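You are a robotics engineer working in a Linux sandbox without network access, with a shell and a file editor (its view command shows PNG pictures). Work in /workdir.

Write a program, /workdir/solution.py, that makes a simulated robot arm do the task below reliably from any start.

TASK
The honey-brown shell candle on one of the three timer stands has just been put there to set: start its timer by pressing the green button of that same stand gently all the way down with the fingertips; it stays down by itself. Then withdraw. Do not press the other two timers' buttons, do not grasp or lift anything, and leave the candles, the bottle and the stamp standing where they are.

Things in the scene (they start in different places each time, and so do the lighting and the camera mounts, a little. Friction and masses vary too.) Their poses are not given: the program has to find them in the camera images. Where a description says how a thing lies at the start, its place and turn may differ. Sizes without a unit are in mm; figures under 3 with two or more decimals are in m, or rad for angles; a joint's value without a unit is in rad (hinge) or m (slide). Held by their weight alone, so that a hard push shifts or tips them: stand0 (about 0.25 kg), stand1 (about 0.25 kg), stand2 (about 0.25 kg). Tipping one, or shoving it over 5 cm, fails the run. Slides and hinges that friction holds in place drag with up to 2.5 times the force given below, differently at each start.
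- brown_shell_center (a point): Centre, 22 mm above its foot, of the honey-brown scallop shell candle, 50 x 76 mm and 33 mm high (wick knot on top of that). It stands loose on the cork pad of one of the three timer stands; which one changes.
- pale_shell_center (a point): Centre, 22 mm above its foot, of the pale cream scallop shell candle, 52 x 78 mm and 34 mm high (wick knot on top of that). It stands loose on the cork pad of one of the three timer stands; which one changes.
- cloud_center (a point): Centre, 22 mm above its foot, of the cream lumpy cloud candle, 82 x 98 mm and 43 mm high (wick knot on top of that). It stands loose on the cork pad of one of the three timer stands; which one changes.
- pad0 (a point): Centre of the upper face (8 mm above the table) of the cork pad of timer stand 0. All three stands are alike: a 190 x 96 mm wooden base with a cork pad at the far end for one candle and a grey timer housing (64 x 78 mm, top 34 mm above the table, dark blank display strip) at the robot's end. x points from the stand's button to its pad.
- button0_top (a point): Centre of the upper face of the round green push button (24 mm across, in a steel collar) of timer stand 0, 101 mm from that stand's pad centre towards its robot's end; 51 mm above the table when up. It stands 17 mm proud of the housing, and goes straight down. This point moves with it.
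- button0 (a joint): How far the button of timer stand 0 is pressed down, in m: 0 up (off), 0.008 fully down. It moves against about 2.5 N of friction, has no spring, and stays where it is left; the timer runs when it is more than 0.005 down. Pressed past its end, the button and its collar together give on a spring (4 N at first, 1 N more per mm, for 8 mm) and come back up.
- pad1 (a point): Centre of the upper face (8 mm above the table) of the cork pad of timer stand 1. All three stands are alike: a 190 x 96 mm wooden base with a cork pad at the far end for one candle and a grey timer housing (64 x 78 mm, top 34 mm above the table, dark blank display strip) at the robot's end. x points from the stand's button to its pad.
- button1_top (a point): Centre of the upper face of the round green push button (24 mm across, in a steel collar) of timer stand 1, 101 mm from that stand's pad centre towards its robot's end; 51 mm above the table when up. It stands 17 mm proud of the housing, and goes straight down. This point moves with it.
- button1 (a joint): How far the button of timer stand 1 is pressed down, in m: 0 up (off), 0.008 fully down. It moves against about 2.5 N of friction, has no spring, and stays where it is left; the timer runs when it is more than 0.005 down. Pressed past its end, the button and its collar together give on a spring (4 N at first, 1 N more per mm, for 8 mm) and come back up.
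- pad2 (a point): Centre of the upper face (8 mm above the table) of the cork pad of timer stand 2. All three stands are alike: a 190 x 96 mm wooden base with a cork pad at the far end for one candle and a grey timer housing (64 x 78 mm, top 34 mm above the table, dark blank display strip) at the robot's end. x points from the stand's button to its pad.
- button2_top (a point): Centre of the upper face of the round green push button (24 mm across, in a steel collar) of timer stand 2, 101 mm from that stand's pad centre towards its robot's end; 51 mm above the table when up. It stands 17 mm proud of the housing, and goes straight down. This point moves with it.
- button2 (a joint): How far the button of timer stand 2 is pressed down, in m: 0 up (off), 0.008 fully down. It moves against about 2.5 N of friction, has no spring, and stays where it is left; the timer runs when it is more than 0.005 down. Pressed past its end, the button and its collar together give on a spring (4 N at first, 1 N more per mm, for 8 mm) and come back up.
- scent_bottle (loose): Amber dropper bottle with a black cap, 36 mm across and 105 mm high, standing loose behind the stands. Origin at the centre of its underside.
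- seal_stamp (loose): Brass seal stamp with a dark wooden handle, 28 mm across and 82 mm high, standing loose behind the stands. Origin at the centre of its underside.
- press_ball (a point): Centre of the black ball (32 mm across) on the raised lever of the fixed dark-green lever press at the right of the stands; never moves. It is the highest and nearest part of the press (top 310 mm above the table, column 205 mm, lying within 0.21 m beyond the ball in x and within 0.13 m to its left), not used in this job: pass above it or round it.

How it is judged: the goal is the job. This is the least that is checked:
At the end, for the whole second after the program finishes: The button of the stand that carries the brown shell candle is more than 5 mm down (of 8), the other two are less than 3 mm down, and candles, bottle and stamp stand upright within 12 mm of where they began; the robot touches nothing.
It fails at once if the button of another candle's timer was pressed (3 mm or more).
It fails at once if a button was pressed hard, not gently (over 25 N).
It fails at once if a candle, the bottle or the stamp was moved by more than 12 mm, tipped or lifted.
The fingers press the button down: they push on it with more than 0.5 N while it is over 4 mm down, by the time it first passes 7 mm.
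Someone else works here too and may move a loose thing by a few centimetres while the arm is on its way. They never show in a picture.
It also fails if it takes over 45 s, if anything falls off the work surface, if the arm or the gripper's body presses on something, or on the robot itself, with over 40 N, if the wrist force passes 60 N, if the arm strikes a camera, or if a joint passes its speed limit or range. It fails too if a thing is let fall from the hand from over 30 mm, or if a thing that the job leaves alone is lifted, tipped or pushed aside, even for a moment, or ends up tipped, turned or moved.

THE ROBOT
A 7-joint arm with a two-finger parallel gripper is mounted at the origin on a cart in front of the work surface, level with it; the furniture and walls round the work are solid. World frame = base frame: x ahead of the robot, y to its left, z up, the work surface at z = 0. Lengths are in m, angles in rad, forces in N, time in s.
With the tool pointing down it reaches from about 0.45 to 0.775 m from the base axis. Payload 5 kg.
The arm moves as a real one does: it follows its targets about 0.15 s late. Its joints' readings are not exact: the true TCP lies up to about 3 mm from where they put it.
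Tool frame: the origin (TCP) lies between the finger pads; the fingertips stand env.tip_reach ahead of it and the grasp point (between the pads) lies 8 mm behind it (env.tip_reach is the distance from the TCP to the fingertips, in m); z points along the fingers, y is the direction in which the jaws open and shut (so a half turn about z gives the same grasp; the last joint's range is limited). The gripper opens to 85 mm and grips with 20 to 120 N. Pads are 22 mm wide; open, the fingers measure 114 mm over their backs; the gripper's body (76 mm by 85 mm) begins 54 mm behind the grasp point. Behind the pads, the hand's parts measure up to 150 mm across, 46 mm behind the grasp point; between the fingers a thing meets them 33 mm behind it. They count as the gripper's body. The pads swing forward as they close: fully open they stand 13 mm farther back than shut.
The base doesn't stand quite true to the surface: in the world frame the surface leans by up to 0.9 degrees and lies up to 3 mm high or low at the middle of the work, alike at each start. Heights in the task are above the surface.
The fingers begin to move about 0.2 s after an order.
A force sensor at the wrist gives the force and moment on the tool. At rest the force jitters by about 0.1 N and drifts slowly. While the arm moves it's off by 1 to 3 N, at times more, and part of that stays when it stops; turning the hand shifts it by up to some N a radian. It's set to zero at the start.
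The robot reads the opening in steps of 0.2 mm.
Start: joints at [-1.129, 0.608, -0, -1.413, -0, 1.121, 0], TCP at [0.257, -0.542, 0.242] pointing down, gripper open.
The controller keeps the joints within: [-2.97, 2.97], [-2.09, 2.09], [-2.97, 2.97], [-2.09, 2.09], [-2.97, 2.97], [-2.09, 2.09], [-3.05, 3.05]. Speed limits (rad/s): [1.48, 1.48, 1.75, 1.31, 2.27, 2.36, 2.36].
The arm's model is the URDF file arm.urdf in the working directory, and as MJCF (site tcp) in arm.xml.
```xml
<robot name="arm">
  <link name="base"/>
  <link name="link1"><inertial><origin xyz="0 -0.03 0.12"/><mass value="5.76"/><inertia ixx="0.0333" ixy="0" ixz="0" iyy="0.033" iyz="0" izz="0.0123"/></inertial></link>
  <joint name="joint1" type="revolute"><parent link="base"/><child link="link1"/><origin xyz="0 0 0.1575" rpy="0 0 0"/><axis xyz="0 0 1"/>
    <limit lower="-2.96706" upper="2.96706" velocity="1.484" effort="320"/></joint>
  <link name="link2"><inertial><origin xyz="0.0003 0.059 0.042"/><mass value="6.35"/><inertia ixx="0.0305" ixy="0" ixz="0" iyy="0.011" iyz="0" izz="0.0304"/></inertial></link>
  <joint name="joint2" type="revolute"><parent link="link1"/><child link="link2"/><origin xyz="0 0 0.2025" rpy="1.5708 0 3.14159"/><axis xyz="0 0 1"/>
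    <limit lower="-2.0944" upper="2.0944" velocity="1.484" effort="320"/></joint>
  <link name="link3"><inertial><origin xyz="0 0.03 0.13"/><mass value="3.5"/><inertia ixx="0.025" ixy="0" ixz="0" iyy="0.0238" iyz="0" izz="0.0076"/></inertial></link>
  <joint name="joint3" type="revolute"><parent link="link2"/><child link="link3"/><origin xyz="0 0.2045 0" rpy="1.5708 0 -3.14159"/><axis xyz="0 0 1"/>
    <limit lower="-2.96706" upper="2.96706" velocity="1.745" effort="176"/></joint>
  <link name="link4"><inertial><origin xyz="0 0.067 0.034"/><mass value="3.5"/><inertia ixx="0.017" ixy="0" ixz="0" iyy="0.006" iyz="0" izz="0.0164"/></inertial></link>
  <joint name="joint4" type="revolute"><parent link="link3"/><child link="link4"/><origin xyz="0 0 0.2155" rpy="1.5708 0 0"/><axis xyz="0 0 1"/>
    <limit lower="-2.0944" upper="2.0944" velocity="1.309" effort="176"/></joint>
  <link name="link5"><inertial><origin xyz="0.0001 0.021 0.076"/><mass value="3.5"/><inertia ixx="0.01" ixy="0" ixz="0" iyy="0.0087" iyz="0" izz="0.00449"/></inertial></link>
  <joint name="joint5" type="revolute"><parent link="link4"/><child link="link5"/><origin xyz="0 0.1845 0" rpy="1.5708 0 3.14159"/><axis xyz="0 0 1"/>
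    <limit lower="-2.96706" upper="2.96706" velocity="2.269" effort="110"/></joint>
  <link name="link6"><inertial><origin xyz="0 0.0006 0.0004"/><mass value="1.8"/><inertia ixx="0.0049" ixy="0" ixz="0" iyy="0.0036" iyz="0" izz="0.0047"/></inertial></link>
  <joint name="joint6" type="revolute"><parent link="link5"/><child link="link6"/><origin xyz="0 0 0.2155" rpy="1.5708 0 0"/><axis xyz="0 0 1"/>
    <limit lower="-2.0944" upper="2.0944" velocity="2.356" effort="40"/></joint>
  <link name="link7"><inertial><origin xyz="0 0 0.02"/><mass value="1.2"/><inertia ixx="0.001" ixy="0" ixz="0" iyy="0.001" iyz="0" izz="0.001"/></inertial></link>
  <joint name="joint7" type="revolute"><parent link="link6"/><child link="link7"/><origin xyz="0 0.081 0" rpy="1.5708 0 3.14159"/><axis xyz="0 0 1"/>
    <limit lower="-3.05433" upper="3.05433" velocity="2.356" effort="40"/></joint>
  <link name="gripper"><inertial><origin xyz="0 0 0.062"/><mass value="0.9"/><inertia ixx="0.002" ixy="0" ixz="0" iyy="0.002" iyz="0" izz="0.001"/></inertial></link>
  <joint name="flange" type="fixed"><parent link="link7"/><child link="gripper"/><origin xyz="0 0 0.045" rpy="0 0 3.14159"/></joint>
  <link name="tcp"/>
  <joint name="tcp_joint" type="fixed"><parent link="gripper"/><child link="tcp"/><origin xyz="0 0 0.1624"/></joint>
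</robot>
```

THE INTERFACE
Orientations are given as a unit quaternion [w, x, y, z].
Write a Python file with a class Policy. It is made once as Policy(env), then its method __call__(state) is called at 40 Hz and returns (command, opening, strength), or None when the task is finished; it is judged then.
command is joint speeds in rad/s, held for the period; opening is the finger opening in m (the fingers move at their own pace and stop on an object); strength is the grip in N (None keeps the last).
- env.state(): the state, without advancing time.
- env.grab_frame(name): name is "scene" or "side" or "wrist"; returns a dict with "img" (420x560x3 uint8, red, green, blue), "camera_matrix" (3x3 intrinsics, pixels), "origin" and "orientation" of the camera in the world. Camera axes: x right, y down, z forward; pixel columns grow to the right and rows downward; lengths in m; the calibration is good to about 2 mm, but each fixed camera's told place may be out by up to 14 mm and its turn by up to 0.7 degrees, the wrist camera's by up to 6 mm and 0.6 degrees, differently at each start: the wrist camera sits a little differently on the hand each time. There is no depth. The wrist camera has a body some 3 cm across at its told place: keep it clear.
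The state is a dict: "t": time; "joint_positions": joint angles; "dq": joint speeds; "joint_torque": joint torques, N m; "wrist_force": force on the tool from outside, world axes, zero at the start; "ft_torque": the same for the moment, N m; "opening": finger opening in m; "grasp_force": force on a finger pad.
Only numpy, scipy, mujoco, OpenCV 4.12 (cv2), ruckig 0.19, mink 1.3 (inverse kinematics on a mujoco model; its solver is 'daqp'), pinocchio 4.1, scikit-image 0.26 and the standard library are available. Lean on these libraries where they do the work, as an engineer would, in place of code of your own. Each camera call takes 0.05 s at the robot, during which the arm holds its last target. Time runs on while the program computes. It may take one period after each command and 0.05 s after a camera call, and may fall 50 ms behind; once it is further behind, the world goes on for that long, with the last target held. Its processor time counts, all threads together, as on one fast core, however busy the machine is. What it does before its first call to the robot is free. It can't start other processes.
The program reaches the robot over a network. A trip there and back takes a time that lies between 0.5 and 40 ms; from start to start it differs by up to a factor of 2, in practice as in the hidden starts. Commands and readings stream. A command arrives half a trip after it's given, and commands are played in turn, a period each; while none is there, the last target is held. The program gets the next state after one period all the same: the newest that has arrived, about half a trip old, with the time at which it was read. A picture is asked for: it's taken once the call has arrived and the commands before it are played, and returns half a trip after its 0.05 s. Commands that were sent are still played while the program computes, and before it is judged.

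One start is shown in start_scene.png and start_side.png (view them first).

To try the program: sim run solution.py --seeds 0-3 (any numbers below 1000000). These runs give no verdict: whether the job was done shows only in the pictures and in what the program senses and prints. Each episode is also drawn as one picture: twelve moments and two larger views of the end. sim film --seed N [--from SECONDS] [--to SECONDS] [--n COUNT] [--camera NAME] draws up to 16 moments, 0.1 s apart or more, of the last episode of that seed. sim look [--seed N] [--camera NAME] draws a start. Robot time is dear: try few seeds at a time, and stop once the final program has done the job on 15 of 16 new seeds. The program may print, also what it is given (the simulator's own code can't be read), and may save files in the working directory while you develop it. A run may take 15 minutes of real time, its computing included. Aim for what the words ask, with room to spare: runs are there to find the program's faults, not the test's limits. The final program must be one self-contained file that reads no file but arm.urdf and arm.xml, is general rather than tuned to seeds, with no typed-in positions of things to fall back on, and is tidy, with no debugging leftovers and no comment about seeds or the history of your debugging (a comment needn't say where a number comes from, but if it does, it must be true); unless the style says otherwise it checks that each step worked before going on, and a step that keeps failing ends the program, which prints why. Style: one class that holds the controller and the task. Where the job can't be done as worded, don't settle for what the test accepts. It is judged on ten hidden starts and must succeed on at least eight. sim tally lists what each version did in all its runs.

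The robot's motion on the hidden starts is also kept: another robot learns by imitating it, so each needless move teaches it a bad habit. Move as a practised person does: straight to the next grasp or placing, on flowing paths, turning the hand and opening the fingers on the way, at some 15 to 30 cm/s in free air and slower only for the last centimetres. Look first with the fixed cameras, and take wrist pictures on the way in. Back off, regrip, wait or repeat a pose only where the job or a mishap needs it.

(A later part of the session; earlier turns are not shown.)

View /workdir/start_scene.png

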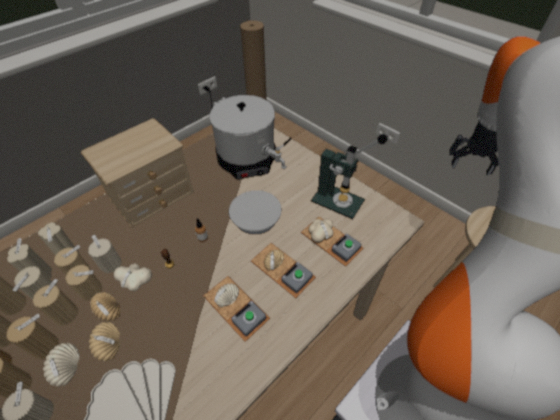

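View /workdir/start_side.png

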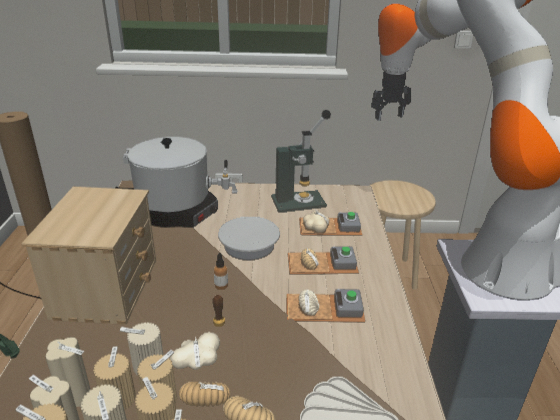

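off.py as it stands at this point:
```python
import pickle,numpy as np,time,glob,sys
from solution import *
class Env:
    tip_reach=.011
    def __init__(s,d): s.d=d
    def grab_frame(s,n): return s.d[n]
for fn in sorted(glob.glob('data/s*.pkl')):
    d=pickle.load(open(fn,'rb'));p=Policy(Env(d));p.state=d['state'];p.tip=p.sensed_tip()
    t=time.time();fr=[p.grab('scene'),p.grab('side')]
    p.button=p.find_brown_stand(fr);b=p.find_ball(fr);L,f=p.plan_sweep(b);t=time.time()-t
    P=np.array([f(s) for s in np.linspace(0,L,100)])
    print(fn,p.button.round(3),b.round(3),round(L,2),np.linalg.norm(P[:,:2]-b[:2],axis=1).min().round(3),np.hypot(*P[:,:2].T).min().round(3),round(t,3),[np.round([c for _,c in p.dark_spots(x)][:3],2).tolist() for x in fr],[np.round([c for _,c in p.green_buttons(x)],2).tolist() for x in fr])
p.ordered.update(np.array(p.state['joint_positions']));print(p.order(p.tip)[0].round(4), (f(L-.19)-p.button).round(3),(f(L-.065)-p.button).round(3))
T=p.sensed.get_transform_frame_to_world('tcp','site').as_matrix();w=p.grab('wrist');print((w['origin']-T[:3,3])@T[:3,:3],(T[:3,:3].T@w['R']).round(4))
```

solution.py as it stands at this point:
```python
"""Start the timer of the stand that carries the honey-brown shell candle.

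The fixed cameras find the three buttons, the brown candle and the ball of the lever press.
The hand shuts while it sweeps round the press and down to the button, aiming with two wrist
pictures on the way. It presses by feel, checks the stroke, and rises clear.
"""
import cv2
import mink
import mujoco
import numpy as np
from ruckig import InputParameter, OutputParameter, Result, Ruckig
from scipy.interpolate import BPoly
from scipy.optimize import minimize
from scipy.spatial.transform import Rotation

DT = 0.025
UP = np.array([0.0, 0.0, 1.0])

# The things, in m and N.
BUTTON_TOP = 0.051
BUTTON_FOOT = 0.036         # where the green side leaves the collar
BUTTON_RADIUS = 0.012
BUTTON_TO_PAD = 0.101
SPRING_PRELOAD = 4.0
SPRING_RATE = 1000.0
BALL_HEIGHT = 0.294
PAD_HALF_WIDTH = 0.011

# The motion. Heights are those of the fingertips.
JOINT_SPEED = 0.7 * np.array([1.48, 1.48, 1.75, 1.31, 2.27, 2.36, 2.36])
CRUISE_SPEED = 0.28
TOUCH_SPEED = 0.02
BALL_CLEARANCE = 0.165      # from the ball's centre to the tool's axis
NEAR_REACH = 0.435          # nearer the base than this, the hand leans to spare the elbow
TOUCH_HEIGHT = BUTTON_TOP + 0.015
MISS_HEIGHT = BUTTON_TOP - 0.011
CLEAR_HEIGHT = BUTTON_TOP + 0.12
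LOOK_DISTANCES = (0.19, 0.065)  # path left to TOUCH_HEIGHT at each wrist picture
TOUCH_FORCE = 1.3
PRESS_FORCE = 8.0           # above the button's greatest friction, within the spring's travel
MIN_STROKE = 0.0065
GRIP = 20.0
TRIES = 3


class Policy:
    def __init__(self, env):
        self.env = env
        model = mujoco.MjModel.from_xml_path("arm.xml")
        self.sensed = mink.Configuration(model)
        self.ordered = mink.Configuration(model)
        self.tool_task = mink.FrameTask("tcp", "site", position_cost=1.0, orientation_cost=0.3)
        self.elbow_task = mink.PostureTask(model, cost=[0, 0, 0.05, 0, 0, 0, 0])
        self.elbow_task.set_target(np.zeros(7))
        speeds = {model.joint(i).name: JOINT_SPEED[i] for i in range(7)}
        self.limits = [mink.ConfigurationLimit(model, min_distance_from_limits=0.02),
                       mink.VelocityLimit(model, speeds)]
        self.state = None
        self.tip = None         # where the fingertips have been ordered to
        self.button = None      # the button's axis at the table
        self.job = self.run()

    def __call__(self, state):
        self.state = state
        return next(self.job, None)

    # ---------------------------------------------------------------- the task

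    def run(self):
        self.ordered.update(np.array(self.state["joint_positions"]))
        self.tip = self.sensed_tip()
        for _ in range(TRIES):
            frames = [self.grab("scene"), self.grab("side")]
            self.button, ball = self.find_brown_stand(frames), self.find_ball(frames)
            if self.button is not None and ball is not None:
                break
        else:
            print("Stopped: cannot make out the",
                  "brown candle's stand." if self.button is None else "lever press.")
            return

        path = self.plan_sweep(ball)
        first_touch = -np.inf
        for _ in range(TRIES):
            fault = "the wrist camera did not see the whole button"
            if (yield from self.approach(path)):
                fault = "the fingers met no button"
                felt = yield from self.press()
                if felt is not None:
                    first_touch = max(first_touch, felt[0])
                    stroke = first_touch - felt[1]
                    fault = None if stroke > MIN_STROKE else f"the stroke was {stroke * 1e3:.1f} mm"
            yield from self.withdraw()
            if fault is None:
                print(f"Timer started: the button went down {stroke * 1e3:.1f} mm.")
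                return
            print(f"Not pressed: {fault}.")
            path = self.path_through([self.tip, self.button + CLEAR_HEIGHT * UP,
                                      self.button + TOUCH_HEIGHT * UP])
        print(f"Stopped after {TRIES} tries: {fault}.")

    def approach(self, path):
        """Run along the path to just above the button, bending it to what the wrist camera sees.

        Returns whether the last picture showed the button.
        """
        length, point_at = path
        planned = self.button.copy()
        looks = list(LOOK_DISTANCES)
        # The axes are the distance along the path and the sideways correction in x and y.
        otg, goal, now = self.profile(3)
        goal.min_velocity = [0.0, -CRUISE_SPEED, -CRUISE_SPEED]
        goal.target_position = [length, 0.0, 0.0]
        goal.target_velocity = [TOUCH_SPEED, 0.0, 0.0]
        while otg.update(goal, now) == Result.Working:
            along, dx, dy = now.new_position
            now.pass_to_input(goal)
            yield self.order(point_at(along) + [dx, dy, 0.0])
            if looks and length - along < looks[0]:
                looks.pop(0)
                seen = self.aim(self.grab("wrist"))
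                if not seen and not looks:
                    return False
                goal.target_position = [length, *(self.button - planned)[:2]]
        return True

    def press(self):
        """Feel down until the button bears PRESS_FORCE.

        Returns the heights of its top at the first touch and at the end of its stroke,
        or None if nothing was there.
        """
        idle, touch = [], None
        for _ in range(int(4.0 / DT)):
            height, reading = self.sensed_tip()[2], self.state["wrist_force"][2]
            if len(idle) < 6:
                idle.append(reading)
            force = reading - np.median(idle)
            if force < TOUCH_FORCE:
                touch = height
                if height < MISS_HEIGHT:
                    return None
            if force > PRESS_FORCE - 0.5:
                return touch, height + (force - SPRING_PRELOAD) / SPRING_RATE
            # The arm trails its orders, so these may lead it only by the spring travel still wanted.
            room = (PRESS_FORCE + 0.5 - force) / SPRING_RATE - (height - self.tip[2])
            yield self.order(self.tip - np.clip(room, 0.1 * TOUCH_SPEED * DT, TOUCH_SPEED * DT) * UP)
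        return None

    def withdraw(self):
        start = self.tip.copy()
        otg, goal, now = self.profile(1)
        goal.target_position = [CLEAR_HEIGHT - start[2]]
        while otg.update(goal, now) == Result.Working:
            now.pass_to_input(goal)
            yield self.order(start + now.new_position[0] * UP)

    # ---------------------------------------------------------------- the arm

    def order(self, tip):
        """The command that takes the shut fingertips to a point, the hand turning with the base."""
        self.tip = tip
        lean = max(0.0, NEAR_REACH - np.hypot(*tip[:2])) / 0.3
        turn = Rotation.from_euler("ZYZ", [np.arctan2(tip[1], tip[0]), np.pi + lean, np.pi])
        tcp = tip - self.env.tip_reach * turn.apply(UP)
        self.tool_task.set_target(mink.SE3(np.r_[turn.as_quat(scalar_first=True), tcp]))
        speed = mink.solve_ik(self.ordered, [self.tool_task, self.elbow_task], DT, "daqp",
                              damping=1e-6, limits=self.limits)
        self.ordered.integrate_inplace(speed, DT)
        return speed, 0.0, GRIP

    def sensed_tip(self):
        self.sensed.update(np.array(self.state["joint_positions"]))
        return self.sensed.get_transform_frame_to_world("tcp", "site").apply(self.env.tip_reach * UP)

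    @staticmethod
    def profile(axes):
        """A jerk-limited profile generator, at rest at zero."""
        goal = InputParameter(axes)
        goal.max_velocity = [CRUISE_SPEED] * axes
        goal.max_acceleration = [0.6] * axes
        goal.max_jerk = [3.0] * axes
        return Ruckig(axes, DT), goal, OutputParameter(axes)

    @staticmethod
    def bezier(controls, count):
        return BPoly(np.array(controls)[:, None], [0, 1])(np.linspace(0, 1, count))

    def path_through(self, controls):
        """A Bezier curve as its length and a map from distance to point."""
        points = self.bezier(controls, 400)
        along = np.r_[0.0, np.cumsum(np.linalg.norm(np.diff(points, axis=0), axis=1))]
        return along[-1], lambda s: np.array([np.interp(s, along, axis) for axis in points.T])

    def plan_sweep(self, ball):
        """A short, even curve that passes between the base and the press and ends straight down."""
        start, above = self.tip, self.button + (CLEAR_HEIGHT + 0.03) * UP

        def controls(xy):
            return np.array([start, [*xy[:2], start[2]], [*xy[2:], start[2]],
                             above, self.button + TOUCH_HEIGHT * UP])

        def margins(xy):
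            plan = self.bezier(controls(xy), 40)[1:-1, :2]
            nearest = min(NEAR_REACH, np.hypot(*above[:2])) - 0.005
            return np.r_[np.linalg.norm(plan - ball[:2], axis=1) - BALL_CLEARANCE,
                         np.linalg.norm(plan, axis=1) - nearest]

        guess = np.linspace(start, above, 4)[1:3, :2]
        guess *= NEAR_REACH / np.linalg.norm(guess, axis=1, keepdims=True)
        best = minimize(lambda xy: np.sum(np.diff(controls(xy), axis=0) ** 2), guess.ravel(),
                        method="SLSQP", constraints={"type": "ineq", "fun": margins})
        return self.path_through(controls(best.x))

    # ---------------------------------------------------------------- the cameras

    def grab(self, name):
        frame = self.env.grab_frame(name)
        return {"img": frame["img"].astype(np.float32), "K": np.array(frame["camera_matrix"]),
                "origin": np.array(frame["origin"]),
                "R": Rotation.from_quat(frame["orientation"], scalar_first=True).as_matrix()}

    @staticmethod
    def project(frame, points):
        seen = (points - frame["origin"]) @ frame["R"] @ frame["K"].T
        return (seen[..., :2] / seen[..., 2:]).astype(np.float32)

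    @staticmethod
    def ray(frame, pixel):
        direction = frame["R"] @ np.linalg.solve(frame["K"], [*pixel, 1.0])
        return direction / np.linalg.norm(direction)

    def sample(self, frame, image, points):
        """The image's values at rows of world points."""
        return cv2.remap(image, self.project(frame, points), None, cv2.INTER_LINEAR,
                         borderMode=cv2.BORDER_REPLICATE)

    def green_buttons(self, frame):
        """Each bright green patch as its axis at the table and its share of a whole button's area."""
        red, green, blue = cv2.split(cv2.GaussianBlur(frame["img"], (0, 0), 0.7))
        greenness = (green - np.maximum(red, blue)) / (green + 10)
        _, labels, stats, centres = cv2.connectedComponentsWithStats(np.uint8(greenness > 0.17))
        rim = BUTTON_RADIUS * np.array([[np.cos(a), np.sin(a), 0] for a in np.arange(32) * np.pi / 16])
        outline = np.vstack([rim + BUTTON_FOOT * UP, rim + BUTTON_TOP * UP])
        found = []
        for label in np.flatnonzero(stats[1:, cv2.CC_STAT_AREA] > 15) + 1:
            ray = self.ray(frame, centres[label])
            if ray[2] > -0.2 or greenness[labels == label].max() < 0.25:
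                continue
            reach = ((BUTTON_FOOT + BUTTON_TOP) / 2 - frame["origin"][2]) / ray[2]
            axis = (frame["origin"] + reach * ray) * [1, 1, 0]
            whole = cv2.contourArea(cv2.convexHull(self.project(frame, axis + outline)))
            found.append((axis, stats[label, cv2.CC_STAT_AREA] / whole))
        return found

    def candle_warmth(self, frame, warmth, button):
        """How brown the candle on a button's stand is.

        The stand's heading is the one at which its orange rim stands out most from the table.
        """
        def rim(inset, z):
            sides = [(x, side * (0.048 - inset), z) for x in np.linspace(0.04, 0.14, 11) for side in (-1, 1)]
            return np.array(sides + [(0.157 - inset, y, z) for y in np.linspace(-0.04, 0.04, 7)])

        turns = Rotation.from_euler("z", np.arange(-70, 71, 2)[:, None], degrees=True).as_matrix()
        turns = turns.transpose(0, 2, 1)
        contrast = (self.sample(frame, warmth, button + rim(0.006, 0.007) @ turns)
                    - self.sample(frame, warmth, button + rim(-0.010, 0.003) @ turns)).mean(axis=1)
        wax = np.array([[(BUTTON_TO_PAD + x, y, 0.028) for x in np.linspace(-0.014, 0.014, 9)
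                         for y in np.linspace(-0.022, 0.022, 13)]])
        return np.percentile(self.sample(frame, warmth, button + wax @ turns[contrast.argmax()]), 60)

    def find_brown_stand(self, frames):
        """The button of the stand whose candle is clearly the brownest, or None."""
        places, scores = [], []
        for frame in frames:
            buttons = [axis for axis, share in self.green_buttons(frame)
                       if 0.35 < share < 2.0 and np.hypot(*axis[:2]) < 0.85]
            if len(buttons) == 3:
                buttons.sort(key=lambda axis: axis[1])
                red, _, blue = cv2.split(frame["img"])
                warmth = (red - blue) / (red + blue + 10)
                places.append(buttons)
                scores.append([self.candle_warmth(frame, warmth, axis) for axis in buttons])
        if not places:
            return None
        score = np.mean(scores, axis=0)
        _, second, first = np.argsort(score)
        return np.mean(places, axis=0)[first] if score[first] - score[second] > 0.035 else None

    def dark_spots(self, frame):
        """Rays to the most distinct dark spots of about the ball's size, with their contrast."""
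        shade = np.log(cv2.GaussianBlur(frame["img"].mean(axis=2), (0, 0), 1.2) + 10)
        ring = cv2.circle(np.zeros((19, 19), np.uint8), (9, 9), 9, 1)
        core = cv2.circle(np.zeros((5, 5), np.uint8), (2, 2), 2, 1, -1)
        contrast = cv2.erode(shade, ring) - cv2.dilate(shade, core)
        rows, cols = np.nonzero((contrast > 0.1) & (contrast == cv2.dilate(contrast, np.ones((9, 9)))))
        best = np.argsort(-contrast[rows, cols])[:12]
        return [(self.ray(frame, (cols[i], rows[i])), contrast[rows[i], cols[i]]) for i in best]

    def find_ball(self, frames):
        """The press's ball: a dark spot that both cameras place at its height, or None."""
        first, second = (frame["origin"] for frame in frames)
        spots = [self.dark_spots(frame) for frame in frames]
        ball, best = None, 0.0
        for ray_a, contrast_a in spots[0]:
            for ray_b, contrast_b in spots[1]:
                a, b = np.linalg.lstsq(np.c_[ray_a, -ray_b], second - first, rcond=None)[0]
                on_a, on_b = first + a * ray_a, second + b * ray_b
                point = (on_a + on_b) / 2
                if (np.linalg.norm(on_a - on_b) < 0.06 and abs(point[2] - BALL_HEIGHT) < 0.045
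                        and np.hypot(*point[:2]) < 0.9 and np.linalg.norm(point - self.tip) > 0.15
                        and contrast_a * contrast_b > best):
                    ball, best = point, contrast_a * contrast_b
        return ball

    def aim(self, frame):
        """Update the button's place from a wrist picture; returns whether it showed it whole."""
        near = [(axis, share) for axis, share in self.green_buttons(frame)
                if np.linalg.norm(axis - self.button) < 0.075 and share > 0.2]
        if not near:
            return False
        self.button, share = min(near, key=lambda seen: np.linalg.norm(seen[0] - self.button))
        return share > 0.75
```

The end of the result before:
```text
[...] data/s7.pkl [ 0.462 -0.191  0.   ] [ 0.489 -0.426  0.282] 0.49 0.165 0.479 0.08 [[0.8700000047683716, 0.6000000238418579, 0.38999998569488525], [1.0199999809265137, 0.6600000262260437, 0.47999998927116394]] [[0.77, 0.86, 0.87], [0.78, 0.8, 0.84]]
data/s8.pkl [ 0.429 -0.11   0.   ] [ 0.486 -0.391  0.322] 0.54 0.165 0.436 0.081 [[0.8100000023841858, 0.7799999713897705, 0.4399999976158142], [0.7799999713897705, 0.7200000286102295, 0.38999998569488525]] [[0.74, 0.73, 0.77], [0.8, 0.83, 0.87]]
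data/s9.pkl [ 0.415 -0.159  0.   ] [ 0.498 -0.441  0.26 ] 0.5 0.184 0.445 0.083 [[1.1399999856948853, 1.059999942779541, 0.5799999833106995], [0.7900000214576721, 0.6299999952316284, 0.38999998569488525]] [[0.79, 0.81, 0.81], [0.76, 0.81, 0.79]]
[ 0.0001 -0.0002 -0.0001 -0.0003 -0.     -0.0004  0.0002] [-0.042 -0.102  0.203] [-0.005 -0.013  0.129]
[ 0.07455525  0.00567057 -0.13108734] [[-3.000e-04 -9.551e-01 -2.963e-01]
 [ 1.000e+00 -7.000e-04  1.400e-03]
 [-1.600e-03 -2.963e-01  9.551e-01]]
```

```bash
cd /workdir; python3 - <<'E'
s=open('solution.py').read()
a=s.index('    def find_ball'); b=s.index('    def aim')
s=s[:a]+'''    def find_ball(self, frames):
        """The press's ball: the darkest spot that both cameras place at its height, or None."""
        origins = np.array([frame["origin"] for frame in frames])
        ball, best = None, 0.0
        for spots in product(*map(self.dark_spots, frames)):
            across = np.array([np.eye(3) - np.outer(ray, ray) for ray, _ in spots])
            offsets = np.einsum("nij,nj->ni", across, origins - BALL_HEIGHT * UP)
            xy, miss = np.linalg.lstsq(np.vstack(across)[:, :2], offsets.ravel(), rcond=None)[:2]
            point, contrast = np.r_[xy, BALL_HEIGHT], spots[0][1] * spots[1][1]
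            if (miss[0] < 0.06 ** 2 and np.hypot(*xy) < WORK_RADIUS and contrast > best
                    and np.linalg.norm(point - self.tip) > 0.15):
                ball, best = point, contrast
        return ball

'''+s[b:]
s=s.replace('import cv2\n','from itertools import product\n\nimport cv2\n').replace('< 0.85]','< WORK_RADIUS]').replace('PAD_HALF_WIDTH = 0.011\n','PAD_HALF_WIDTH = 0.011\nWORK_RADIUS = 0.8           # the buttons and the ball lie nearer the base than this\n')
open('solution.py','w').write(s)
E
python3 off.py | cut -c1-80
cat > wrap.txt <<'E'

import pickle, time
_P = Policy
class Policy(_P):
    def __init__(s, env):
        super().__init__(env); s.log=[]; s.frames=[]
    def grab(s, name):
        f=super().grab(name); s.frames.append((name, s.state['t'], {**f,'img':f['img'].astype(np.uint8)}, None if s.button is None else s.button.copy(), s.tip.copy())); return f
    def __call__(s, st):
        c=super().__call__(st)
        s.log.append([st['t'],*s.sensed_tip(),*s.tip,*st['wrist_force'],st['opening'],*st['joint_positions']])
        if c is None:
            for n in ('wrist','side','scene'): s.grab(n)
            fn='/workdir/data/run_%d.pkl'%time.time_ns(); pickle.dump((np.array(s.log),s.frames,s.button),open(fn,'wb')); print('LOG',fn)
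        return c
E
cat > go.sh <<'E'
cd /workdir; cat solution.py wrap.txt > dev.py; sim run dev.py --seeds $1 | tee last.txt
python3 - <<'P'
import re,os
for l in open('/workdir/last.txt'):
    m=re.match(r'seed (\d+)',l)
    if m: s=m[1]
    m=re.search(r'LOG (\S+)',l)
    if m: os.rename(m[1],f'/workdir/data/r{s}.pkl')
P
E
bash go.sh 0-1
```

```text
data/s0.pkl [0.399 0.283 0.   ] [ 0.484 -0.413  0.294] 0.92 0.164 0.43 0.125 [[1
data/s1.pkl [0.542 0.272 0.   ] [ 0.489 -0.406  0.294] 0.92 0.168 0.43 0.112 [[1
data/s10.pkl [ 0.401 -0.178  0.   ] [ 0.491 -0.407  0.294] 0.48 0.168 0.439 0.11
data/s11.pkl [0.435 0.21  0.   ] [ 0.5   -0.431  0.294] 0.85 0.171 0.43 0.123 [[
data/s2.pkl [0.484 0.118 0.   ] [ 0.493 -0.39   0.294] 0.76 0.165 0.43 0.113 [[1
data/s3.pkl [0.518 0.095 0.   ] [ 0.489 -0.419  0.294] 0.76 0.168 0.443 0.128 [[
data/s4.pkl [ 0.42  -0.115  0.   ] [ 0.493 -0.413  0.294] 0.54 0.175 0.434 0.103
data/s5.pkl [ 0.469 -0.082  0.   ] [ 0.495 -0.415  0.294] 0.58 0.165 0.459 0.108
data/s6.pkl [0.526 0.023 0.   ] [ 0.492 -0.407  0.294] 0.7 0.165 0.454 0.116 [[0
data/s7.pkl [ 0.462 -0.191  0.   ] [ 0.486 -0.41   0.294] 0.5 0.165 0.469 0.115 
data/s8.pkl [ 0.429 -0.11   0.   ] [ 0.491 -0.428  0.294] 0.54 0.176 0.44 0.107 
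data/s9.pkl [ 0.415 -0.159  0.   ] [ 0.491 -0.396  0.294] 0.5 0.165 0.444 0.114 
[ 0.0001 -0.0002 -0.0001 -0.0003 -0.     -0.0004  0.0002] [-0.046 -0.101  0.203]
[ 0.07455525  0.00567057 -0.13108734] [[-3.000e-04 -9.551e-01 -2.963e-01]
 [ 1.000e+00 -7.000e-04  1.400e-03]
 [-1.600e-03 -2.963e-01  9.551e-01]]
seed 0: ran (8.78 s)
  peaks (forces smoothed over 0.04 s; joint_speed as a share of its limit): {'wrist_N': 7.84, 'joint_speed': 0.44}
  printed:
    Timer started: the button went down 8.5 mm.
    LOG /workdir/data/run_1799215630836418534.pkl
seed 1: ran (8.78 s)
  peaks (forces smoothed over 0.04 s; joint_speed as a share of its limit): {'wrist_N': 8.65, 'joint_speed': 0.44}
  printed:
    Timer started: the button went down 9.4 mm.
    LOG /workdir/data/run_1799215630925134256.pkl
seed 0 drawn, picture: /workdir/pics/film_14_0.png
seed 1 drawn, picture: /workdir/pics/film_14_1.png
2 run
```

View /workdir/pics/film_14_0.png

```bash
cd /workdir; cat > show.py <<'E'
import pickle,sys,cv2,numpy as np
from solution import *
np.set_printoptions(linewidth=200,suppress=True)
p=Policy(None);rows=[]
for s in sys.argv[2:]:
    L,F,b=pickle.load(open(f'data/r{s}.pkl','rb'));print('seed',s,b.round(4))
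    W=[f for f in F if f[0]=='wrist']
    for n,t,f,bb,tip in W:
        f={**f,'img':f['img'].astype(np.float32)}
        print('  ',round(t,2),tip.round(3),bb.round(4),[(a[:2].round(4).tolist(),round(float(c),2)) for a,c in p.green_buttons(f) if np.linalg.norm(a-b)<.07])
    rows.append(np.hstack([f[2]['img'][...,::-1] for f in (W[:2]+W[-1:])]))
    if sys.argv[1]=='v':
        v=np.r_[0,np.linalg.norm(np.diff(L[:,1:4],axis=0),axis=1)/np.maximum(np.diff(L[:,0]),1e-3)]
        for i in range(0,len(L)):
            if i%8==0 or (L[i,3]<.075 and i%2==0): print(round(L[i,0],3),(L[i,1:4]*1e3).round(1),((L[i,1:4]-L[i,4:7])*1e3).round(1),L[i,7:10].round(2),round(v[i],3),round(L[i,10],3))
cv2.imwrite('pics/w.png',np.vstack(rows))
E
python3 show.py v 0 1
```

View /workdir/pics/w.png

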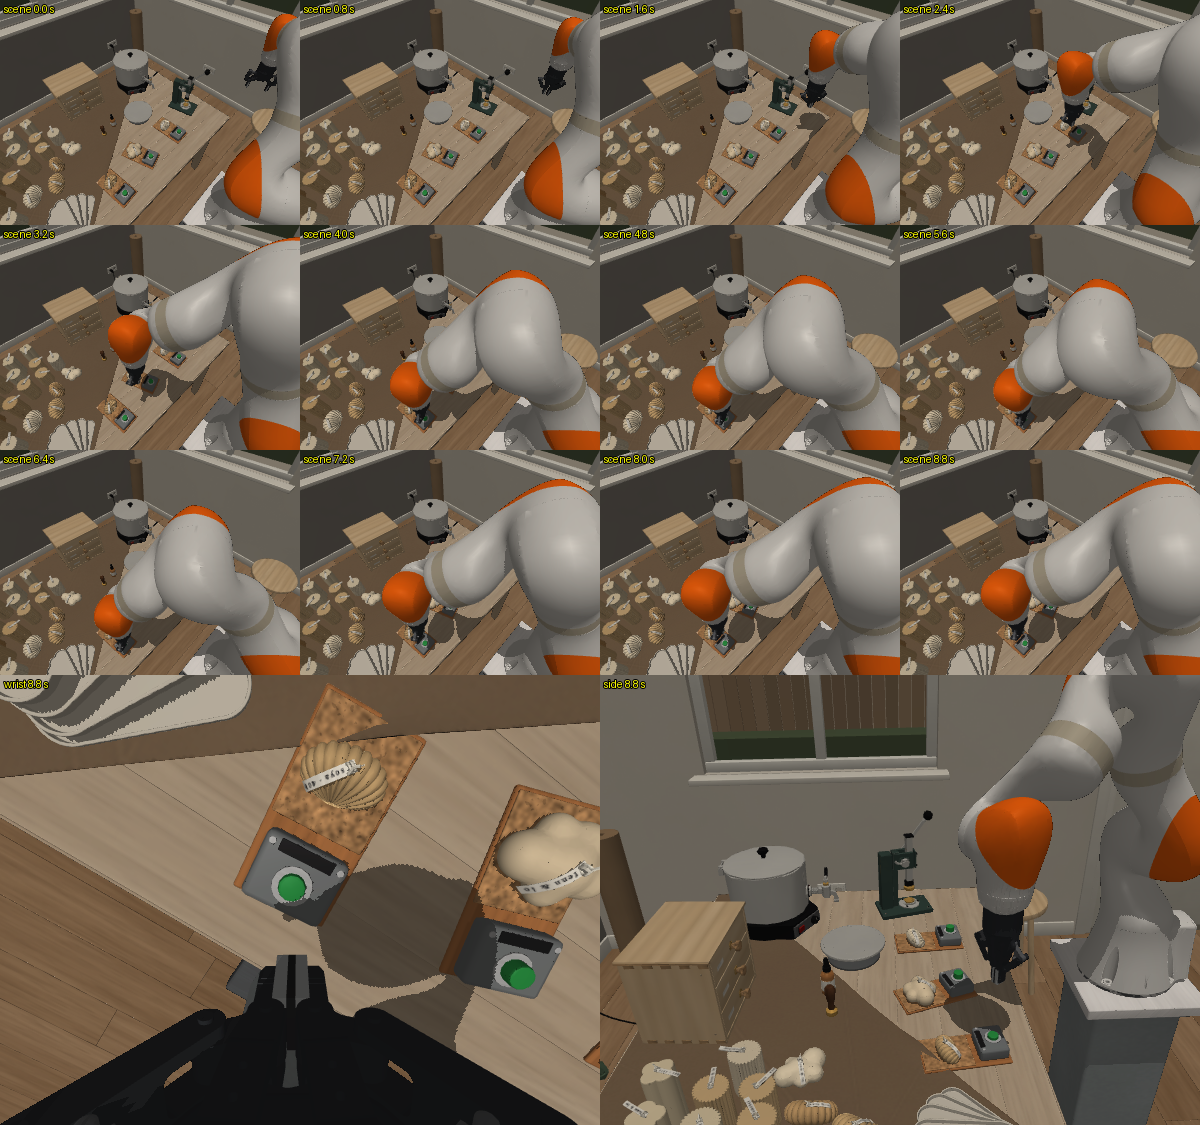

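```text
seed 0 [0.4034 0.2683 0.    ]
   3.05 [0.434 0.155 0.181] [0.3993 0.2835 0.    ] [([0.4022, 0.2677], 0.89)]
   3.55 [0.41  0.254 0.122] [0.4022 0.2677 0.    ] [([0.4034, 0.2683], 0.87)]
   7.33 [0.403 0.268 0.171] [0.4034 0.2683 0.    ] [([0.4043, 0.2696], 0.77)]
0.0 [ 256.5 -542.4  231.3] [-0. -0.  0.] [0. 0. 0.] 0.0 0.085
0.3 [ 256.7 -541.9  231.3] [-1.7 -4.9 -0. ] [-0.45 -0.73  0.04] 0.009 0.085
0.5 [ 259.9 -532.6  231.3] [ -7.6 -21.   -0. ] [-0.54 -1.22  0.05] 0.091 0.059
0.7 [ 270.7 -503.3  231.3] [-14.1 -37.5   0. ] [-1.43 -1.15 -0.15] 0.207 0.028
0.9 [ 289.1 -456.5  231.4] [-16.6 -42.7   0.2] [-0.85 -0.71 -0.36] 0.272 0.0
1.1 [ 310.1 -405.   231.2] [-17.  -43.    0.4] [-0.23  0.02 -0.45] 0.28 0.0
1.3 [ 331.4 -353.3  230.8] [-16.9 -43.    0.6] [-1.57 -0.14 -0.32] 0.28 0.0
1.5 [ 352.4 -301.4  230.1] [-16.2 -43.3   0.9] [-0.14  1.1  -0.17] 0.28 0.0
1.7 [ 372.5 -249.1  229. ] [-15.  -43.7   1.3] [-0.54 -0.06 -0.22] 0.28 0.0
1.9 [ 391.1 -196.3  227.2] [-13.4 -44.3   2. ] [-0.2  -0.41 -0.08] 0.28 0.0
2.1 [ 407.5 -142.9  224.7] [-11.2 -44.9   2.8] [-0.82 -0.23  0.68] 0.28 0.0
2.3 [421.2 -88.7 221.1] [ -8.4 -45.5   3.9] [-0.61  0.87  0.66] 0.28 0.0
2.5 [431.5 -33.9 216.2] [ -5.3 -45.8   5.3] [-1.06 -0.3  -0.37] 0.28 0.0
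2.7 [437.8  21.2 209.4] [ -1.7 -45.9   7.2] [-0.77  0.51 -1.08] 0.28 0.0
2.9 [439.8  76.4 200.2] [  2.1 -45.4   9.8] [-0.1  -1.09  0.44] 0.28 0.0
3.15 [435.8 141.8 184.6] [  4.6 -32.9  10.6] [-0.86  1.51 -0.85] 0.209 0.0
3.35 [429.8 183.4 169.9] [  8.9 -37.4  19. ] [-1.07 -1.91  0.64] 0.253 0.0
3.55 [419.1 227.5 145.1] [ 10.6 -29.7  27.9] [-0.52 -0.86 -0.4 ] 0.261 0.0
3.808 [407.3 260.8 109.4] [ 4.4 -9.4 26. ] [-0.79 -0.15 -0.29] 0.187 0.0
4.008 [403.1 269.4  80.7] [-0.1  0.8 12.5] [-1.19  0.57 -1.2 ] 0.113 0.0
4.108 [403.  269.1  72.5] [-0.4  0.8  6.7] [-0.79 -0.68 -0.64] 0.065 0.0
4.158 [403.1 268.7  69.9] [-0.3  0.5  5.1] [-0.89 -1.34 -0.74] 0.048 0.0
4.208 [403.2 268.5  68. ] [-0.2  0.2  4.2] [-0.62 -0.64 -0.34] 0.035 0.0
4.258 [403.3 268.4  66.6] [-0.1  0.1  3.8] [-0.42 -1.13 -0.07] 0.028 0.0
4.308 [403.4 268.3  65.3] [-0.1  0.   3.5] [-0.77 -0.65 -0.7 ] 0.024 0.0
4.358 [403.4 268.3  64.2] [-0.   0.   3.4] [-1.18 -0.67 -0.78] 0.022 0.0
4.408 [403.4 268.3  63.2] [-0.   0.   3.4] [-1.32 -0.27 -0.36] 0.021 0.0
4.458 [403.4 268.3  62.1] [-0.   0.   3.3] [-0.72 -0.54 -0.19] 0.021 0.0
4.508 [403.4 268.3  61.1] [-0.   0.   3.3] [-0.88 -0.79 -0.05] 0.02 0.0
4.558 [403.4 268.3  60.1] [-0.   0.   3.3] [-0.73 -0.22 -0.17] 0.02 0.0
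4.608 [403.4 268.3  59.1] [0.  0.  3.3] [-1.23 -0.43  0.12] 0.02 0.0
4.658 [403.4 268.3  58.1] [0.  0.  3.3] [-1.1  -0.83 -0.08] 0.02 0.0
4.708 [403.4 268.3  57.1] [0.  0.  3.3] [-1.14 -0.72  0.29] 0.02 0.0
4.758 [403.4 268.3  56.1] [0.  0.  3.3] [-1.02 -0.82 -0.27] 0.02 0.0
4.808 [403.4 268.3  55.1] [ 0.  -0.   3.3] [-1.26 -0.87 -0.21] 0.02 0.0
4.858 [403.4 268.3  54.1] [ 0.  -0.   3.3] [-0.98 -0.9  -0.31] 0.02 0.0
4.908 [403.4 268.3  53.1] [ 0.  -0.   3.3] [-0.71 -0.68 -0.19] 0.02 0.0
4.958 [403.4 268.3  52.1] [0.  0.  3.3] [-1.14 -0.46 -0.2 ] 0.02 0.0
5.008 [403.4 268.3  51.1] [0.  0.  3.3] [-0.96 -0.77 -0.28] 0.02 0.0
5.058 [403.4 268.3  50.1] [0.  0.  3.3] [-0.87 -0.83 -0.33] 0.02 0.0
5.108 [403.4 268.3  49.1] [0.  0.  3.3] [-1.49 -0.76 -0.13] 0.02 0.0
5.158 [403.4 268.3  48.1] [0.  0.  3.3] [-1.72 -1.   -0.47] 0.02 0.0
5.208 [403.4 268.3  47.1] [0.  0.  3.3] [-1.2  -1.05 -0.07] 0.02 0.0
5.258 [403.4 268.3  46.1] [0.  0.  3.3] [-0.98 -1.02  0.25] 0.02 0.0
5.308 [403.4 268.3  45.1] [0.  0.  3.3] [-0.71 -0.8  -0.55] 0.02 0.0
5.358 [403.5 268.3  44.1] [0.  0.  3.3] [-1.52 -1.13  4.39] 0.019 0.0
5.408 [403.5 268.3  43.2] [ 0.  -0.   2.8] [-1.72 -1.22  5.01] 0.019 0.0
5.458 [403.5 268.3  42.2] [ 0.  -0.   2.3] [-1.8  -2.01  5.52] 0.018 0.0
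5.508 [403.5 268.3  41.4] [ 0.  -0.   2.3] [-1.57 -1.98  5.51] 0.015 0.0
5.558 [403.5 268.3  40.8] [ 0.1 -0.   2.1] [-1.42 -1.84  5.7 ] 0.013 0.0
5.608 [403.5 268.2  40.1] [ 0.1 -0.   2.2] [-1.53 -1.65  5.64] 0.014 0.0
5.658 [403.5 268.2  39.5] [ 0.1 -0.   2.4] [-1.3  -1.91  5.43] 0.013 0.0
5.708 [403.5 268.2  38.8] [ 0.1 -0.   2.2] [-1.21 -2.48  5.66] 0.013 0.0
5.758 [403.5 268.2  38.1] [ 0.1 -0.   2. ] [-1.2  -2.16  5.52] 0.013 0.0
5.808 [403.5 268.2  37.6] [ 0.1 -0.   2.5] [-1.21 -1.68  5.37] 0.011 0.0
5.858 [403.5 268.2  37. ] [ 0.1 -0.   2.1] [-1.23 -2.03  5.69] 0.013 0.0
5.908 [403.5 268.2  36.3] [ 0.1 -0.   2.2] [-1.12 -2.28  5.45] 0.014 0.0
5.958 [403.5 268.2  35.6] [ 0.1 -0.1  2.4] [-1.07 -2.31  5.43] 0.012 0.0
6.008 [403.5 268.2  35. ] [ 0.1 -0.1  2.2] [-1.21 -2.02  5.62] 0.014 0.0
6.058 [403.5 268.2  34.3] [ 0.1 -0.1  2.1] [-1.05 -2.21  5.77] 0.013 0.0
6.108 [403.5 268.2  33.7] [ 0.1 -0.1  1.6] [-1.28 -2.33  6.48] 0.013 0.0
6.158 [403.5 268.2  33.1] [ 0.1 -0.1  1.1] [-1.3  -2.38  6.86] 0.011 0.0
6.208 [403.5 268.2  32.7] [ 0.1 -0.1  0.5] [-1.22 -2.82  7.23] 0.007 0.0
6.258 [403.5 268.2  32.4] [ 0.1 -0.1 -0.5] [-1.25 -2.85  7.42] 0.004 0.0
6.308 [403.5 268.2  32.4] [ 0.1 -0.1 -2.3] [-1.24 -2.74  7.05] 0.0 0.0
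6.358 [403.5 268.2  32.7] [ 0.1 -0.1 -5. ] [-1.13 -2.78  6.63] 0.008 0.0
6.408 [403.5 268.2  33.6] [ 0.  -0.1 -8.6] [-0.99 -2.42  5.53] 0.021 0.0
6.458 [403.5 268.2  35.3] [  0.   -0.1 -12.9] [-0.94 -1.84  3.2 ] 0.04 0.0
6.508 [403.4 268.2  38.2] [ -0.   -0.1 -17.5] [-2.2  -0.93 -1.6 ] 0.063 0.0
6.558 [403.3 268.2  42.4] [ -0.1  -0.1 -22.3] [-2.12 -1.44 -1.8 ] 0.091 0.0
6.608 [403.3 268.2  48. ] [ -0.1  -0.1 -26.9] [-1.35 -0.65 -1.71] 0.12 0.0
6.658 [403.4 268.2  55. ] [ -0.1  -0.  -31. ] [ 0.09 -0.3  -1.43] 0.148 0.0
6.708 [403.4 268.3  63.4] [ -0.   -0.  -34.1] [-0.1  -0.52 -0.64] 0.175 0.0
6.758 [403.5 268.3  73. ] [  0.    0.  -36.3] [-1.38 -0.85 -0.77] 0.197 0.0
6.808 [403.5 268.3  83.5] [  0.1   0.1 -37.3] [-0.7  -1.38 -0.94] 0.213 0.0
7.008 [403.7 268.5 127.6] [  0.3   0.2 -29.4] [-1.09 -0.94  0.82] 0.209 0.0
7.208 [403.7 268.4 159.1] [  0.2   0.2 -11.3] [-1.23 -0.36  1.01] 0.11 0.0
seed 1 [0.54   0.2684 0.    ]
   3.05 [0.502 0.144 0.181] [0.5423 0.2718 0.    ] [([0.5396, 0.2673], 0.88)]
   3.55 [0.534 0.246 0.124] [0.5396 0.2673 0.    ] [([0.54, 0.2684], 0.88)]
   7.33 [0.54  0.268 0.171] [0.54   0.2684 0.    ] [([0.5414, 0.2695], 0.75)]
0.0 [ 256.5 -542.4  231.3] [-0. -0.  0.] [0. 0. 0.] 0.0 0.085
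0.3 [ 256.7 -541.9  231.3] [-1.9 -4.8 -0. ] [-0.25 -0.21  0.09] 0.009 0.085
0.5 [ 260.3 -532.8  231.3] [ -8.3 -20.8  -0. ] [-0.49 -0.46  0.53] 0.091 0.059
0.7 [ 272.  -503.8  231.3] [-14.4 -37.4   0. ] [-0.14 -1.1  -1.19] 0.207 0.028
0.9 [ 290.5 -457.   231.3] [-16.  -42.9   0.2] [0.02 0.34 0.11] 0.272 0.0
1.1 [ 310.5 -405.2  231.1] [-15.8 -43.5   0.4] [-0.91  0.13 -0.27] 0.28 0.0
1.3 [ 330.3 -352.8  230.7] [-15.5 -43.5   0.7] [-0.31  0.22  1.54] 0.28 0.0
1.5 [ 349.7 -300.3  229.8] [-15.3 -43.6   1. ] [ 0.13  0.14 -0.38] 0.28 0.0
1.7 [ 368.9 -247.7  228.5] [-15.  -43.7   1.5] [-0.67 -0.33 -0.43] 0.28 0.0
1.9 [ 387.8 -195.1  226.7] [-14.8 -43.8   2.2] [0.86 0.62 1.12] 0.279 0.0
2.1 [ 406.3 -142.3  223.9] [-14.6 -43.9   2.9] [ 0.43  0.65 -0.07] 0.28 0.0
2.3 [424.6 -89.6 220.2] [-14.4 -44.    3.9] [1.14 0.98 0.31] 0.28 0.0
2.5 [442.6 -36.9 215.3] [-14.2 -44.    5.2] [0.82 1.19 0.15] 0.28 0.0
2.7 [460.4  15.8 208.7] [-13.9 -43.8   7. ] [ 0.22 -0.19  0.94] 0.28 0.0
2.9 [477.8  68.2 199.9] [-13.6 -43.5   9.4] [-0.37  1.15  0.15] 0.28 0.0
3.15 [498.  130.8 185.2] [ -9.9 -31.9  10.1] [0.79 2.67 0.2 ] 0.21 0.0
3.35 [511.2 171.6 171.2] [-11.6 -39.   18.5] [-0.86 -0.37  0.03] 0.26 0.0
3.55 [525.6 217.7 147.1] [ -9.5 -32.7  28. ] [ 0.11  1.76 -0.  ] 0.273 0.0
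3.8 [536.6 254.6 111.3] [ -3.5 -12.6  27. ] [1.27 1.69 0.33] 0.201 0.0
4.0 [539.9 266.9  81.5] [-0.5 -1.9 12.8] [ 0.06  1.76 -1.59] 0.12 0.0
4.1 [540.2 268.3  73.1] [-0.1 -0.4  5.4] [ 0.04  1.27 -1.38] 0.066 0.0
4.15 [540.2 268.5  70.7] [ 0.  -0.1  3. ] [ 0.39  0.9  -0.56] 0.043 0.0
4.2 [540.2 268.6  69.2] [0.1 0.1 1.8] [ 0.13  0.58 -0.48] 0.025 0.0
4.25 [540.2 268.6  68.4] [0.1 0.2 1.6] [ 0.1   0.62 -0.42] 0.013 0.0
4.3 [540.2 268.5  68. ] [0.1 0.2 2.1] [0.03 1.03 0.15] 0.009 0.0
4.35 [540.1 268.5  67.5] [0.1 0.1 2.6] [-0.23  1.13  0.36] 0.011 0.0
4.4 [540.1 268.4  66.8] [0.1 0.1 3. ] [-0.15  0.94  0.36] 0.014 0.0
4.45 [540.1 268.4  66. ] [0.1 0.  3.1] [-0.13  0.62  0.14] 0.017 0.0
4.5 [540.1 268.4  65.1] [0.  0.  3.2] [0.31 0.81 0.48] 0.019 0.0
4.55 [540.  268.4  64.1] [0.  0.  3.3] [0.5  1.01 0.12] 0.019 0.0
4.6 [540.  268.4  63.1] [0.  0.  3.3] [0.41 0.74 0.34] 0.02 0.0
4.65 [540.  268.4  62.1] [0.  0.  3.3] [0.33 0.42 0.34] 0.02 0.0
4.7 [540.  268.4  61.1] [0.  0.  3.3] [ 0.12  0.61 -0.17] 0.02 0.0
4.75 [540.  268.4  60.1] [0.  0.  3.3] [0.42 1.23 0.24] 0.02 0.0
4.8 [540.  268.4  59.1] [0.  0.  3.3] [0.45 1.23 0.43] 0.02 0.0
4.85 [540.  268.4  58.1] [0.  0.  3.3] [0.62 0.89 0.5 ] 0.02 0.0
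4.9 [540.  268.4  57.1] [0.  0.  3.3] [0.1  0.88 0.42] 0.02 0.0
4.95 [540.  268.4  56.1] [0.  0.  3.3] [0.1  0.39 0.08] 0.02 0.0
5.0 [540.  268.4  55.1] [0.  0.  3.3] [-0.12  0.38  0.35] 0.02 0.0
5.05 [540.  268.4  54.1] [0.  0.  3.3] [-0.1   0.93  0.23] 0.02 0.0
5.1 [540.  268.4  53.1] [0.  0.  3.3] [0.29 1.31 0.02] 0.02 0.0
5.15 [540.  268.4  52.1] [0.  0.  3.3] [0.35 1.   0.61] 0.02 0.0
5.2 [540.  268.4  51.1] [0.  0.  3.3] [0.21 1.17 0.35] 0.02 0.0
5.25 [540.  268.4  50.1] [0.  0.  3.3] [ 0.08  1.33 -0.2 ] 0.02 0.0
5.3 [540.  268.4  49.1] [0.  0.  3.3] [0.1  0.78 0.27] 0.02 0.0
5.35 [540.  268.4  48.1] [0.  0.  3.3] [0.11 0.6  0.2 ] 0.02 0.0
5.4 [540.  268.4  47.1] [0.  0.  3.3] [0.13 0.57 0.23] 0.02 0.0
5.45 [540.  268.4  46.1] [0.  0.  3.3] [0.09 0.58 0.1 ] 0.02 0.0
5.5 [540.1 268.4  45.2] [0.  0.  3.4] [-0.63 -0.04  4.14] 0.018 0.0
5.55 [540.1 268.4  44.2] [0.  0.  3.4] [-0.32  0.18  4.33] 0.019 0.0
5.6 [540.1 268.4  43.3] [ 0.  -0.   3.4] [-1.02  0.46  4.07] 0.02 0.0
5.65 [540.1 268.4  42.3] [ 0.1 -0.   3.4] [-0.69  0.09  3.79] 0.02 0.0
5.7 [540.1 268.4  41.3] [ 0.1 -0.   3.4] [-0.74 -0.14  4.09] 0.02 0.0
5.75 [540.1 268.3  40.3] [ 0.1 -0.   3.4] [-0.36  0.31  4.29] 0.02 0.0
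5.8 [540.1 268.3  39.3] [ 0.1 -0.   3.4] [-0.3  -0.36  4.23] 0.02 0.0
5.85 [540.1 268.3  38.3] [ 0.1 -0.   3.4] [-0.47 -0.35  4.12] 0.02 0.0
5.9 [540.1 268.3  37.3] [ 0.1 -0.   3.4] [-0.65 -0.03  4.2 ] 0.02 0.0
5.95 [540.1 268.3  36.3] [ 0.1 -0.   3.4] [-0.96 -0.21  4.92] 0.02 0.0
6.0 [540.1 268.3  35.3] [ 0.1 -0.1  2.7] [-1.49 -1.13  6.37] 0.02 0.0
6.05 [540.1 268.3  34.4] [ 0.1 -0.1  2. ] [-0.49 -0.98  7.15] 0.018 0.0
6.1 [540.1 268.3  33.6] [ 0.1 -0.1  1.3] [-0.82 -0.71  7.73] 0.013 0.0
6.15 [540.1 268.3  33.2] [ 0.1 -0.1  0.9] [-0.98 -0.87  7.91] 0.008 0.0
6.2 [540.1 268.3  32.9] [ 0.1 -0.1  0.4] [-1.36 -0.81  8.5 ] 0.005 0.0
6.25 [540.1 268.3  32.7] [ 0.1 -0.1 -0.5] [-1.34 -0.86  8.62] 0.003 0.0
6.3 [540.1 268.3  32.7] [ 0.1 -0.1 -2.2] [-1.23 -1.04  8.17] 0.001 0.0
6.35 [540.1 268.3  33. ] [ 0.1 -0.1 -4.9] [-1.5  -1.17  7.36] 0.008 0.0
6.4 [540.1 268.3  33.9] [ 0.1 -0.1 -8.5] [-1.   -0.43  6.74] 0.021 0.0
6.45 [540.1 268.3  35.6] [  0.   -0.1 -12.8] [ 0.12 -0.22  4.1 ] 0.04 0.0
6.5 [540.  268.3  38.5] [  0.   -0.1 -17.4] [ 0.79  0.52 -1.24] 0.063 0.0
6.55 [539.9 268.3  42.6] [ -0.1  -0.1 -22.3] [ 0.17  1.81 -1.12] 0.09 0.0
6.6 [539.9 268.3  48.2] [ -0.1  -0.1 -27. ] [ 0.17  0.99 -1.84] 0.119 0.0
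6.65 [539.9 268.3  55.2] [ -0.1  -0.  -31. ] [ 0.09  0.51 -1.23] 0.148 0.0
6.7 [540.  268.3  63.7] [ -0.1  -0.  -34.2] [-1.12 -0.75 -0.57] 0.175 0.0
6.75 [540.  268.4  73.3] [  0.    0.  -36.3] [ 0.54  0.81 -0.59] 0.197 0.0
6.8 [540.1 268.4  83.7] [  0.1   0.  -37.3] [-0.22  1.46 -1.97] 0.213 0.0
7.0 [540.3 268.5 127.8] [  0.3   0.1 -29.3] [-0.    0.64  0.52] 0.209 0.0
7.2 [540.3 268.5 159.2] [  0.2   0.1 -11.2] [-0.33  0.93  0.82] 0.11 0.0
```

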